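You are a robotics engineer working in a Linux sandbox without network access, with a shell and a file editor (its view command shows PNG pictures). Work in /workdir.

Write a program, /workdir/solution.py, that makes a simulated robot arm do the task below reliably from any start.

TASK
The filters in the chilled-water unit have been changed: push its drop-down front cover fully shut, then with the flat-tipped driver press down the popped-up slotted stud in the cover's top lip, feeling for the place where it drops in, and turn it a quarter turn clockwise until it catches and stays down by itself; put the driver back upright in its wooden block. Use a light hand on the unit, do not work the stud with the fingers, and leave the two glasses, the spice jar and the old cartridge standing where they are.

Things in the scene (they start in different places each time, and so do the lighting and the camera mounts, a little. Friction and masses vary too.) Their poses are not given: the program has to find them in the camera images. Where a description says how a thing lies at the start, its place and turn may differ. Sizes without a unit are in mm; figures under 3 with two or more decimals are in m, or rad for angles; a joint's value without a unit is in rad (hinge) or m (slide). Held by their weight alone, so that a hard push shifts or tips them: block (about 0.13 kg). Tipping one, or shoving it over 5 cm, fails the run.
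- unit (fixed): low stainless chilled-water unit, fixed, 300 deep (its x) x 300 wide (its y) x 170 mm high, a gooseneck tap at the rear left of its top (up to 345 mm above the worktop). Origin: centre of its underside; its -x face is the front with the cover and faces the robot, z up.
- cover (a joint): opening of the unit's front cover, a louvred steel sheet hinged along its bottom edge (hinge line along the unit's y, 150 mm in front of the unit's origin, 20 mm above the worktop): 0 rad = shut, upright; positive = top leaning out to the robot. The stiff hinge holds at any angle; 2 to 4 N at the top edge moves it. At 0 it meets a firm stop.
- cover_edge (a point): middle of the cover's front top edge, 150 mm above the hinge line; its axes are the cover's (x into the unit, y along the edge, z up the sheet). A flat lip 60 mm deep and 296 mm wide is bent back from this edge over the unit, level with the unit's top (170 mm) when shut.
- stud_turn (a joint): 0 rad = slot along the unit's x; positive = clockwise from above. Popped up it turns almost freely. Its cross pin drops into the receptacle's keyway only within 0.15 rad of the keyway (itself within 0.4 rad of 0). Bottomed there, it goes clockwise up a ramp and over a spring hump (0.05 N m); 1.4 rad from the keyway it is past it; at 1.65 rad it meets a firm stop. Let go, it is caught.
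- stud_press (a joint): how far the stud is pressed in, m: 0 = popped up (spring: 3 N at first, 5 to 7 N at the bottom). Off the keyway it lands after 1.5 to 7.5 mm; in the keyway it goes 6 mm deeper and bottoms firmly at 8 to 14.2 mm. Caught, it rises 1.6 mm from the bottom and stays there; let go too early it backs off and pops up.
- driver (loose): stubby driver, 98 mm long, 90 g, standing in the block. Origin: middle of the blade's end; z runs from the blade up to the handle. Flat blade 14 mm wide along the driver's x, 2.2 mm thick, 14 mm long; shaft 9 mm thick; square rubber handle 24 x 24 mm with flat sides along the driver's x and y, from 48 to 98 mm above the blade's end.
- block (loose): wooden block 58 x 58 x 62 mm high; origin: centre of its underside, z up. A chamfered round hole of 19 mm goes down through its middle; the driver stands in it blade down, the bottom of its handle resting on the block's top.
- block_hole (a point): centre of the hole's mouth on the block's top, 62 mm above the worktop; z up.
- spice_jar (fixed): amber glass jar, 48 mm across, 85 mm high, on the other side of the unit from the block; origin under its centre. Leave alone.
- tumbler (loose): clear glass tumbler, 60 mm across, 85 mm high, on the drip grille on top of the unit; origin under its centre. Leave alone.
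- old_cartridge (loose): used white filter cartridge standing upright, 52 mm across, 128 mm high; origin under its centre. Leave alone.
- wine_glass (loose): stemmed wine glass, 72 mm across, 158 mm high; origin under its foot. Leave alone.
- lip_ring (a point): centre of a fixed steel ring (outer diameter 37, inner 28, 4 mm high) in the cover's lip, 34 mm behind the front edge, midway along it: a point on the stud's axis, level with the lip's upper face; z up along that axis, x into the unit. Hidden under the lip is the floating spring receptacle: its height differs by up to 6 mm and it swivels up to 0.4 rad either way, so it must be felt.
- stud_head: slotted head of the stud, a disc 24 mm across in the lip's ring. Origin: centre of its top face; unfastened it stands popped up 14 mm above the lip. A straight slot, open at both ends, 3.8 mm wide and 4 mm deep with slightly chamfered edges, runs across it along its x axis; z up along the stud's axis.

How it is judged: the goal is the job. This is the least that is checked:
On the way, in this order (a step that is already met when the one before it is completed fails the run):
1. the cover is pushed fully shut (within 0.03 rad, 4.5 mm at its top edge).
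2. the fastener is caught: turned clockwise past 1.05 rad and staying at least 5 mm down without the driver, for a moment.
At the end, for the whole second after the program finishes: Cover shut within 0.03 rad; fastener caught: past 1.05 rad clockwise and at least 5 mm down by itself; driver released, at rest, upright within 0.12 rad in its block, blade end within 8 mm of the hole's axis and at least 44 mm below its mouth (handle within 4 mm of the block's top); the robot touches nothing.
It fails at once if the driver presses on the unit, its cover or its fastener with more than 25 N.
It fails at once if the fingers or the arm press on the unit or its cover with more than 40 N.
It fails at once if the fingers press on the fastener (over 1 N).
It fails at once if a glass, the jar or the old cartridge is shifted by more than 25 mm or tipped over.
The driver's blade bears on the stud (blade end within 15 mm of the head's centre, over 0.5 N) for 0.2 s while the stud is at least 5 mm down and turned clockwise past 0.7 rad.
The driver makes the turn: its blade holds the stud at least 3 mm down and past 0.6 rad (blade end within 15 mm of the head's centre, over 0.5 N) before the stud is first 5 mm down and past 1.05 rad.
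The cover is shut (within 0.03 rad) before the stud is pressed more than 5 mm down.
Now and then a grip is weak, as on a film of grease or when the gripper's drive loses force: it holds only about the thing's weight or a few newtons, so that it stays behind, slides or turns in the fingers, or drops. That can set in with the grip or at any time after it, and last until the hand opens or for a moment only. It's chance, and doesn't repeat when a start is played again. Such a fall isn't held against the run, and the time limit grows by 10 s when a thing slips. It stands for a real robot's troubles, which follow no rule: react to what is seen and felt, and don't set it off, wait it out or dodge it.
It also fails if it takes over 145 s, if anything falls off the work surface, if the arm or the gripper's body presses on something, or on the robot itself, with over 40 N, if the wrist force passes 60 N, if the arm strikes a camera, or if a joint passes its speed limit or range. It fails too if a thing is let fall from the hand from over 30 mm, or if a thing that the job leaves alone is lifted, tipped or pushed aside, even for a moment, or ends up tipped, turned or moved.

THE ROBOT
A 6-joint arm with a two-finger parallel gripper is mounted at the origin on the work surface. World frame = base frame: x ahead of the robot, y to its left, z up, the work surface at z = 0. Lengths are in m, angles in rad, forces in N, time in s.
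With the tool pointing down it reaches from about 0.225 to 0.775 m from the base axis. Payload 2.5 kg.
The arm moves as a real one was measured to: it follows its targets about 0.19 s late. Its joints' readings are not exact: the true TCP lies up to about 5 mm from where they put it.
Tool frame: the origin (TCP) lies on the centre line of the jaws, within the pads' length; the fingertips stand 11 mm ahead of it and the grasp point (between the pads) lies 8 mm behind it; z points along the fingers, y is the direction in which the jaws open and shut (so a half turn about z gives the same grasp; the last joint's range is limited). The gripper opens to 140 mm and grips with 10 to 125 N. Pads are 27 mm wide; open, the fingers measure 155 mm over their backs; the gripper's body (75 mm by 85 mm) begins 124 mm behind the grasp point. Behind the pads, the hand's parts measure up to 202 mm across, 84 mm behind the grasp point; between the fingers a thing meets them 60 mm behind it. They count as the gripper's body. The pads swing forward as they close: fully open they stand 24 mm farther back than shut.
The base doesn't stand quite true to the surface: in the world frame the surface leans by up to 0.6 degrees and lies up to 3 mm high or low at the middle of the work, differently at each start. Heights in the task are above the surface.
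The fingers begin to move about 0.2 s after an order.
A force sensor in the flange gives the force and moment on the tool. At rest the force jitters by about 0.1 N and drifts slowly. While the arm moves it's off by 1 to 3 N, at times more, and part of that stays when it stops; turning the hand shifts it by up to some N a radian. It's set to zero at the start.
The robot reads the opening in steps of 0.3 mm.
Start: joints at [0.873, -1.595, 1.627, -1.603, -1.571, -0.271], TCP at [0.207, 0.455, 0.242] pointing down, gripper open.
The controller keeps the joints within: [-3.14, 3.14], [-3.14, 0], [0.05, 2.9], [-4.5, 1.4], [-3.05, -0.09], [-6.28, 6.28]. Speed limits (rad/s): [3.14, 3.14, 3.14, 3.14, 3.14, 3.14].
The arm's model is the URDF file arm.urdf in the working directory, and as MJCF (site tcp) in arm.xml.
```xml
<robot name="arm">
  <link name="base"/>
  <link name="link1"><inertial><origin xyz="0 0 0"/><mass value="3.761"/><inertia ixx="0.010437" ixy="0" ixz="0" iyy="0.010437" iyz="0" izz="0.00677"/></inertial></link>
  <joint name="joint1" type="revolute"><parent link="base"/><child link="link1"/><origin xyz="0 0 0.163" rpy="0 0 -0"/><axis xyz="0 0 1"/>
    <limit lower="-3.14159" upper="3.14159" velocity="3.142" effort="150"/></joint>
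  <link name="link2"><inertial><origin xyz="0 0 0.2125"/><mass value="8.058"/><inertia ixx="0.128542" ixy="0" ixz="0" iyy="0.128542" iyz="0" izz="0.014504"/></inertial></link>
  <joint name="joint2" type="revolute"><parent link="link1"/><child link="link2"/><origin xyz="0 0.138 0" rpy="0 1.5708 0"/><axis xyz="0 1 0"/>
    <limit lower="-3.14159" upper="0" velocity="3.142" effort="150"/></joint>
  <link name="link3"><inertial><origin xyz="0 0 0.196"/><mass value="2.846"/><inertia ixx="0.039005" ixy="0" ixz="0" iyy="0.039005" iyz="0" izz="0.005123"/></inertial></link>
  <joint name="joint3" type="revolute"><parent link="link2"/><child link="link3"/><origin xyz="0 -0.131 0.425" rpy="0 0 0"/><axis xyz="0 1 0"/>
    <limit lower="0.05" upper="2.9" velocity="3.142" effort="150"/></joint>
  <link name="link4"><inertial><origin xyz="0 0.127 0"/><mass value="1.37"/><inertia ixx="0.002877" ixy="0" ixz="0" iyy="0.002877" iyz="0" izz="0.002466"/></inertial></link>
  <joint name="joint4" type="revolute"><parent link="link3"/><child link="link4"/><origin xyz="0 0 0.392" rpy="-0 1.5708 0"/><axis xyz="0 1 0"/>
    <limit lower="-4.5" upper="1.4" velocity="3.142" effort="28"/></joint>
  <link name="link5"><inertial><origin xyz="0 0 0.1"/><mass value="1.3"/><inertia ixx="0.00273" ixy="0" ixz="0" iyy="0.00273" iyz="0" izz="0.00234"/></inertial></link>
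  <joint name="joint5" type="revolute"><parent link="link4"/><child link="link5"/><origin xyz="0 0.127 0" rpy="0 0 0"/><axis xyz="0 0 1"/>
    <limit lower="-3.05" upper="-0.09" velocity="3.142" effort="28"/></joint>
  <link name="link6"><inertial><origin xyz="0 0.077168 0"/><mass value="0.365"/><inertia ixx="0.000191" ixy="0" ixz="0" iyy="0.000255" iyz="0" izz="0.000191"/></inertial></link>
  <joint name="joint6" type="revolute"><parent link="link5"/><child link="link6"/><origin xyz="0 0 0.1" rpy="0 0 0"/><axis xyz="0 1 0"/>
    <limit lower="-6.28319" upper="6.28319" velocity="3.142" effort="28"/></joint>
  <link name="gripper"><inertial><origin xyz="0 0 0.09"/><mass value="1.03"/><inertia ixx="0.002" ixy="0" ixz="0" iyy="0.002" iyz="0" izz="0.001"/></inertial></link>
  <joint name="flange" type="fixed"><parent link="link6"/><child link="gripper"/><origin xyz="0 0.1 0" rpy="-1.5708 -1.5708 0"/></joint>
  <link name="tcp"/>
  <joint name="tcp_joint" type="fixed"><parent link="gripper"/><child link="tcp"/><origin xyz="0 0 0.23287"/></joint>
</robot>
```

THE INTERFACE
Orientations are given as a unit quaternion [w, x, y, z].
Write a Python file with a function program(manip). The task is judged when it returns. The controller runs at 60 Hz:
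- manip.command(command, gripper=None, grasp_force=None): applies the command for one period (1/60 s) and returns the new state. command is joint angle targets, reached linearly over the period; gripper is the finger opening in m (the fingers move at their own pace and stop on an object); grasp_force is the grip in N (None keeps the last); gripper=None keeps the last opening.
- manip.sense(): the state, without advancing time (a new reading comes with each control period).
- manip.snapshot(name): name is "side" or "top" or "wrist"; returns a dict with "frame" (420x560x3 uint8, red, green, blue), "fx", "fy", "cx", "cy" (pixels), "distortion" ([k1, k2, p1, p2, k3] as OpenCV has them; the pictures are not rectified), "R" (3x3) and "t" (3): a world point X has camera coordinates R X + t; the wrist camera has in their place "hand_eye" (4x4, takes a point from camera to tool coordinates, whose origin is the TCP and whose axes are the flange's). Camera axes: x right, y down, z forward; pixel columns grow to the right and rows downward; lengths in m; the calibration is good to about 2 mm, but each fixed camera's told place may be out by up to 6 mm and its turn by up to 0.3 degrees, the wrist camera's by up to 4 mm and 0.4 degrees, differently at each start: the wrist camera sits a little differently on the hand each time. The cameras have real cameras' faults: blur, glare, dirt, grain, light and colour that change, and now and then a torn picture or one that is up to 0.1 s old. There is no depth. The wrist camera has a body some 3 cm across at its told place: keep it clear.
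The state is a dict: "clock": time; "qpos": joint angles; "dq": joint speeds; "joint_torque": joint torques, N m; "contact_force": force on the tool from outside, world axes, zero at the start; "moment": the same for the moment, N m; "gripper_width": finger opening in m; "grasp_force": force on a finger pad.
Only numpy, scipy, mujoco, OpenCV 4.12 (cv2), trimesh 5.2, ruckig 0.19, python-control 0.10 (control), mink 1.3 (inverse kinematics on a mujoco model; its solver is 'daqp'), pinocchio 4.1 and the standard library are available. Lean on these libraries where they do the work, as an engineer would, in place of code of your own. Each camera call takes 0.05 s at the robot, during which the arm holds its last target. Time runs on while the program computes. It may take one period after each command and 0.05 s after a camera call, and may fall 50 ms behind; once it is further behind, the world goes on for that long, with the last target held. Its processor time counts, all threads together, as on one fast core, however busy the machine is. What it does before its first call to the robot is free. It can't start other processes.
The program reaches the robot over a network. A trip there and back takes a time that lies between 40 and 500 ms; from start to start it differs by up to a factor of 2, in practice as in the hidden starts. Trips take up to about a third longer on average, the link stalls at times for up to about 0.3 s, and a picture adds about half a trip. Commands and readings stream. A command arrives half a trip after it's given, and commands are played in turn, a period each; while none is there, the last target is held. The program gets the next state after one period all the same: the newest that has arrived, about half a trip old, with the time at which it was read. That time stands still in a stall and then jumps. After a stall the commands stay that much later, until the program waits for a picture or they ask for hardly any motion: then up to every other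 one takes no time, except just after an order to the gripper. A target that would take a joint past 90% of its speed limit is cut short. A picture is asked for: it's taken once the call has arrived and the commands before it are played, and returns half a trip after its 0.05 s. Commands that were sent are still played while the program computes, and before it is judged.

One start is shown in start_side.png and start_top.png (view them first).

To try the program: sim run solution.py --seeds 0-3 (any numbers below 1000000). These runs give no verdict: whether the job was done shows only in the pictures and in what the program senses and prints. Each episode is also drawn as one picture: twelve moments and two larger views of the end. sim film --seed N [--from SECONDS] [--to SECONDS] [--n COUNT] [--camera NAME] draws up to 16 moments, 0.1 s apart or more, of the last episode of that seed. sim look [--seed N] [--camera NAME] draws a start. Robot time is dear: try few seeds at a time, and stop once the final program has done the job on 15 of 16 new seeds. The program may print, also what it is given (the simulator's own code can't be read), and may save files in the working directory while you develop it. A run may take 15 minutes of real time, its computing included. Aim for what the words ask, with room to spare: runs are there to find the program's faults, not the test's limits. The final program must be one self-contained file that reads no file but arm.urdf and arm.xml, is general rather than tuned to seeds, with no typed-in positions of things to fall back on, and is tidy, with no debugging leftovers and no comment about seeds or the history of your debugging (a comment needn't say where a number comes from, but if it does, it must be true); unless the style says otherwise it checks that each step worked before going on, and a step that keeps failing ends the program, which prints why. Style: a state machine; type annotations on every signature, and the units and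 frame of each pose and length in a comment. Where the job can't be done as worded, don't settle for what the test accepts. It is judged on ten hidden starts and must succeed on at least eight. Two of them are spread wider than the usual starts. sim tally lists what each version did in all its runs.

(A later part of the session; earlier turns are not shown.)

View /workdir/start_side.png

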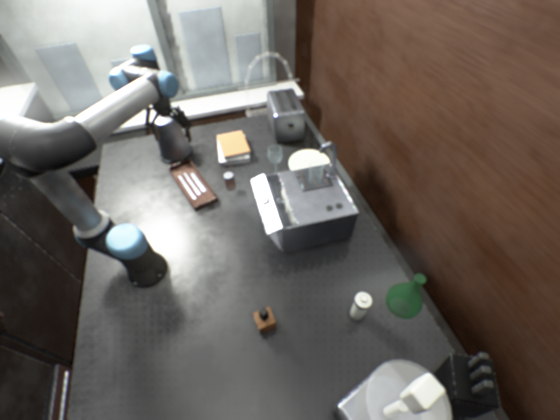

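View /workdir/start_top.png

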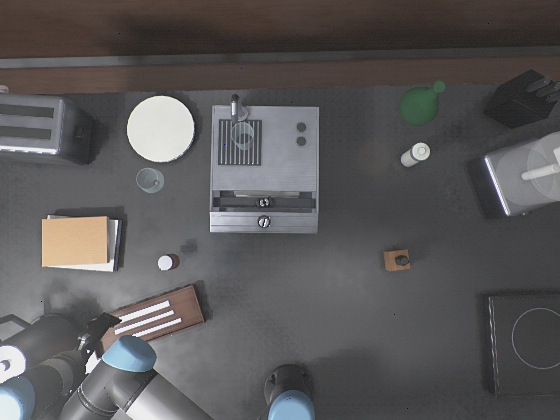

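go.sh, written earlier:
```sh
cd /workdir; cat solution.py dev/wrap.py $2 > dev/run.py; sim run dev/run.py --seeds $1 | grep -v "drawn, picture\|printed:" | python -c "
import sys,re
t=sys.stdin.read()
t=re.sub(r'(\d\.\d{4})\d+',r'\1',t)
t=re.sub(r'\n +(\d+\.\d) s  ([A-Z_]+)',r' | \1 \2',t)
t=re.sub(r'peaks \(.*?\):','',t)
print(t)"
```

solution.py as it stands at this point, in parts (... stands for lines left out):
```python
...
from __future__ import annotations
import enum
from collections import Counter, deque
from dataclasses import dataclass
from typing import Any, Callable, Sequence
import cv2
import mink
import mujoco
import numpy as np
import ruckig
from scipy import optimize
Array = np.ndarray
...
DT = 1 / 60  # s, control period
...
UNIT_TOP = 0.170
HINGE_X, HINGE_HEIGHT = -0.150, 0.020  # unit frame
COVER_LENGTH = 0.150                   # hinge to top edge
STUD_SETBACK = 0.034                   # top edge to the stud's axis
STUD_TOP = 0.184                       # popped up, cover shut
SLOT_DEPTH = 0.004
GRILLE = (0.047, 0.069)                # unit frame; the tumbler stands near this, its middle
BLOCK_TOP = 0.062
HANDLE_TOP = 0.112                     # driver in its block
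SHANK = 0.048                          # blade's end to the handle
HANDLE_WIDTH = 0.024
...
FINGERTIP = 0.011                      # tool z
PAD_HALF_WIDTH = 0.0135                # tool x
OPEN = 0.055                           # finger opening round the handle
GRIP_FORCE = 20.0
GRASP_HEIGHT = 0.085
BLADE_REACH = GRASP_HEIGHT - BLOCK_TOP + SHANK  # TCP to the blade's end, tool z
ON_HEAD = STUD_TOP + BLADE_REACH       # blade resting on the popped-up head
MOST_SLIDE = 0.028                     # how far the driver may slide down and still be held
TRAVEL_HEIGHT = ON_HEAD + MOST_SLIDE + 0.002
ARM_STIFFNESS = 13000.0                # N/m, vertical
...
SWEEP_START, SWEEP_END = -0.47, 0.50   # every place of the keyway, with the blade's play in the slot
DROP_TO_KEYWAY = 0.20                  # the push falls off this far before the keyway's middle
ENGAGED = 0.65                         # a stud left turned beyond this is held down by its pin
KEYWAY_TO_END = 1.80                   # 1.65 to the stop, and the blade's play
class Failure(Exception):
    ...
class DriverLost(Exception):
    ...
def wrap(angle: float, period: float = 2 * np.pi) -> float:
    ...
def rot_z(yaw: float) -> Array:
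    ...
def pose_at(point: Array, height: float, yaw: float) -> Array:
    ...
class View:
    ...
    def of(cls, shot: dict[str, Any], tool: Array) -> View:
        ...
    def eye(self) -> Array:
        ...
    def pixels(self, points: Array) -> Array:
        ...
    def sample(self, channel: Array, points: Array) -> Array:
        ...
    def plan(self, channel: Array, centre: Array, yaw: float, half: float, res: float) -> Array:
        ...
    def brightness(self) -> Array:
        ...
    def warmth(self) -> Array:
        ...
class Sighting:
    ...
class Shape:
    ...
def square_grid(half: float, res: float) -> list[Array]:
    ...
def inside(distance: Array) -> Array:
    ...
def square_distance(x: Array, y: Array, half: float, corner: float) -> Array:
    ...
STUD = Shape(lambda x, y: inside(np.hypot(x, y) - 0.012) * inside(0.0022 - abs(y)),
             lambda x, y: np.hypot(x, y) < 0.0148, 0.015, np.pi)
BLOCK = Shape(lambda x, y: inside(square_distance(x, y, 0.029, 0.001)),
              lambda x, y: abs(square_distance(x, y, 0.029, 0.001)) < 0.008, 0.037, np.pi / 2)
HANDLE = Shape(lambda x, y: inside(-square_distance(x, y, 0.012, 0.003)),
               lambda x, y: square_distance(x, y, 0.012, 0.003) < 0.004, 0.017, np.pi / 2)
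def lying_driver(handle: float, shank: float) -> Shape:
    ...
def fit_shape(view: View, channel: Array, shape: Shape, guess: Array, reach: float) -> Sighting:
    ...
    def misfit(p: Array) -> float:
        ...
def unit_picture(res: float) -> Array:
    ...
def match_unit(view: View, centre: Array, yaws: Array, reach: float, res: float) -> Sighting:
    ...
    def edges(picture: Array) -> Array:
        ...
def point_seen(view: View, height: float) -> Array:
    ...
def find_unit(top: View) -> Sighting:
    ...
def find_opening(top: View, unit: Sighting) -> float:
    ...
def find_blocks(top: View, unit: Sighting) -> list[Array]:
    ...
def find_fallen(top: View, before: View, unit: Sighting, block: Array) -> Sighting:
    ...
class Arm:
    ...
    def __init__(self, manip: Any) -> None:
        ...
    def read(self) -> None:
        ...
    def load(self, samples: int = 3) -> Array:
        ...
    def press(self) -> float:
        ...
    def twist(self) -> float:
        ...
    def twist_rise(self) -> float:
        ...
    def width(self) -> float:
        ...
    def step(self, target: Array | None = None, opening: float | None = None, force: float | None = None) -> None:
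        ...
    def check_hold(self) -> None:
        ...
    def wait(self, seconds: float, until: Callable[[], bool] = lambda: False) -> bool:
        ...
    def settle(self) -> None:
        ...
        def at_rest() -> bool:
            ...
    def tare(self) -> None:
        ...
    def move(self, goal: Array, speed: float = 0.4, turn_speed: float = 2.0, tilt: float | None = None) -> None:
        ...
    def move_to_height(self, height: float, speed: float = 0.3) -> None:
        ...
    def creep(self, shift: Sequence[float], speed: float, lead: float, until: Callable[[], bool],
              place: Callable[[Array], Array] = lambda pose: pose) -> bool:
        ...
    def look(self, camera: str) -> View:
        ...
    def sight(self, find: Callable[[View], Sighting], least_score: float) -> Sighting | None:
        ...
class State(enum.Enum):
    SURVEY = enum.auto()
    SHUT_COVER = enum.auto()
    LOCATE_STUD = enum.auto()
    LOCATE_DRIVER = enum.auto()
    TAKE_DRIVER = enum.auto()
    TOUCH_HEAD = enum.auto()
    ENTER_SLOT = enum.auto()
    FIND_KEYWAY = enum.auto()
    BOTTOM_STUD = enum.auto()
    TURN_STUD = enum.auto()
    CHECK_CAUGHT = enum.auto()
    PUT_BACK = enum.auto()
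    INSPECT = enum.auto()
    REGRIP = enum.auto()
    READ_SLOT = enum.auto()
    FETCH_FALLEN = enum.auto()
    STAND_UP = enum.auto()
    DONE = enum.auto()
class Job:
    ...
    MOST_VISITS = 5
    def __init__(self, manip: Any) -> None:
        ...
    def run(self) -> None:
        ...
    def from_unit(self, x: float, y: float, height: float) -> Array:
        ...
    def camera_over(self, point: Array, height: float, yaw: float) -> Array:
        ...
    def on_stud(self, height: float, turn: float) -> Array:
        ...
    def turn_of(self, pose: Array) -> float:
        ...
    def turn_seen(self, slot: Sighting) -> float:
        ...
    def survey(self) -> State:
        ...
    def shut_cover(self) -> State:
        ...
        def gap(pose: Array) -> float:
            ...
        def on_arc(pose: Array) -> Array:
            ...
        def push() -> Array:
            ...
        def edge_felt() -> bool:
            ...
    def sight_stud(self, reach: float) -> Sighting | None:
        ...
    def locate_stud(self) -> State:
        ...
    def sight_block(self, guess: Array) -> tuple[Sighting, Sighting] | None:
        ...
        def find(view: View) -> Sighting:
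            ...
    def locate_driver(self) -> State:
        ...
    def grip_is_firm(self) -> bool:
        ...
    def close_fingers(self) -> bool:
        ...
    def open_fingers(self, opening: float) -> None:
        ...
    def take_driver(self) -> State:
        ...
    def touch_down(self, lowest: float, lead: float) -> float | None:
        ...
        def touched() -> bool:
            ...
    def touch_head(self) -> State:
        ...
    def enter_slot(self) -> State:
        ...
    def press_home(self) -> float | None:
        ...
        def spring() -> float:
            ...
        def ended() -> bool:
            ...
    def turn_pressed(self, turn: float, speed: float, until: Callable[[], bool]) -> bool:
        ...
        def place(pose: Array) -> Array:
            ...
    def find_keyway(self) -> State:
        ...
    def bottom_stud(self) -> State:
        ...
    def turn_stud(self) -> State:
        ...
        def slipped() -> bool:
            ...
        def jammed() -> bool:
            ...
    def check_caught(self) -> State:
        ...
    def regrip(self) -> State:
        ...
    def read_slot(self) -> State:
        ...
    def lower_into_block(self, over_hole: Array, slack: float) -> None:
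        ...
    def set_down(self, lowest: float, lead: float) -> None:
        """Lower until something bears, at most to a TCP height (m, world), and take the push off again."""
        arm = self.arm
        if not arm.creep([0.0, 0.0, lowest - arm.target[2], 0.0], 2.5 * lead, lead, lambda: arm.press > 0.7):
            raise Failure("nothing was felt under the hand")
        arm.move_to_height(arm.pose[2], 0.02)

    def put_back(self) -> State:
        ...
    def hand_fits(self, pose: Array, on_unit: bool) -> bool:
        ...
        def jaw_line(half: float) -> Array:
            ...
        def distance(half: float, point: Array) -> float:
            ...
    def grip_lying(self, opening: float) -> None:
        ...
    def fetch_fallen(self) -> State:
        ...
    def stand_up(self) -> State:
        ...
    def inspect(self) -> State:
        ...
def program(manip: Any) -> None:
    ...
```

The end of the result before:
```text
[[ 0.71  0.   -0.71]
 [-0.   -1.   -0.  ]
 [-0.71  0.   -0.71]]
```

```bash
cd /workdir; sed -i 's/lambda: arm.press > 0.7/lambda: arm.press > 1.2/' solution.py
cat > dev/f_drop.py <<'E'
class Drop:
    def __init__(s,m): s.m=m; s.n=0; s.at=None
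    def sense(s): return s.m.sense()
    def snapshot(s,n): return s.m.snapshot(n)
    def command(s,q,gripper=None,grasp_force=None):
        if _J and _TAG[0]==WHEN:
            if s.at is None: s.at=AT(_J[0]); print('   [drop at]',s.at)
            if s.n==s.at: gripper=0.027
            if s.n==s.at+20: gripper=0.0
            s.n+=1
        return s.m.command(q,gripper=gripper,grasp_force=grasp_force)
_p2=program
def program(m): _p2(Drop(m))
E
(cat dev/f_drop.py; echo "WHEN='touch_head';AT=lambda j: 57 if j.hole[1]>0 else 26") > dev/f_d1.py; bash dev/go.sh 19-20 dev/f_d1.py; ls -t pics | head -3
```

```text
seed 19: stopped at 47.40 s: the force at the wrist passed 60 N (47.4 s, 1.08 s of it while the program computed)
   {'wrist_N': 60.48, 'joint_speed': 0.76} | 0.0 SURVEY | 0.4 SHUT_COVER | 14.6 LOCATE_STUD | 22.3 LOCATE_DRIVER
       block 0.9649 handle 0.9401 -0.7286 | 27.8 TAKE_DRIVER
       grip True 0.0231 -0.0091 | 31.5 TOUCH_HEAD
       [drop at] 26
    The driver has slipped out of the fingers. | 34.0 LOCATE_DRIVER
       block 0.9774 handle 0.5023 -0.3478 | 37.8 FETCH_FALLEN
       fallen Sighting(score=np.float64(0.7125), point=array([ 0.4195, -0.1724,  0.012     ]), yaw=np.float64(0.1897))
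seed 20: stopped at 165.01 s: out of time (165.01 s, 2.15 s of it while the program computed)
   {'wrist_N': 52.26, 'joint_speed': 0.81} | 0.0 SURVEY | 0.4 SHUT_COVER | 13.5 LOCATE_STUD | 21.4 LOCATE_DRIVER
       block 0.8689 handle 0.8074 -0.2695 | 26.9 TAKE_DRIVER
       grip False 0.0237 0.0163
       grip True 0.0231 -0.0091 | 32.1 TOUCH_HEAD
       [drop at] 57
    The driver has slipped out of the fingers. | 34.6 LOCATE_DRIVER
       block 0.9653 handle 0.5679 -0.2032 | 38.4 FETCH_FALLEN
       fallen Sighting(score=np.float64(0.8929), point=array([ 0.5526, -0.1657,  0.182     ]), yaw=np.float64(-1.4850)) | 58.1 STAND_UP
       seated 0.0791 | 87.9 LOCATE_DRIVER
       block 0.8692 handle 0.8142 -0.2294 | 90.8 TAKE_DRIVER
       grip True 0.0231 -0.0091 | 94.5 TOUCH_HEAD | 105.8 REGRIP
    The driver has slipped out of the fingers. | 108.5 LOCATE_DRIVER
       block 0.9662 handle 0.5597 -0.2230 | 112.3 FETCH_FALLEN
       fallen Sighting(score=np.float64(0.6753), point=array([ 0.3886, -0.1628,  0.012     ]), yaw=np.float64(0.9309)) | 133.5 STAND_UP
       [log] 658_-118_22665 end 141.0 grasp_yaw -0.23 cross 0.0 open 0.3850 head 0.283 camerr [-1.7 -0.2  0. ] {'shut_cover': 16.5, 'touch_head': 8.0}
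       seated 0.0944 | 157.3 LOCATE_DRIVER
       block 0.8677 handle 0.8098 -0.2316 | 160.2 TAKE_DRIVER
       grip True 0.0231 -0.0091 | 163.7 TOUCH_HEAD
2 run

film_25_20.png
film_25_19.png
film_23_20.png
```

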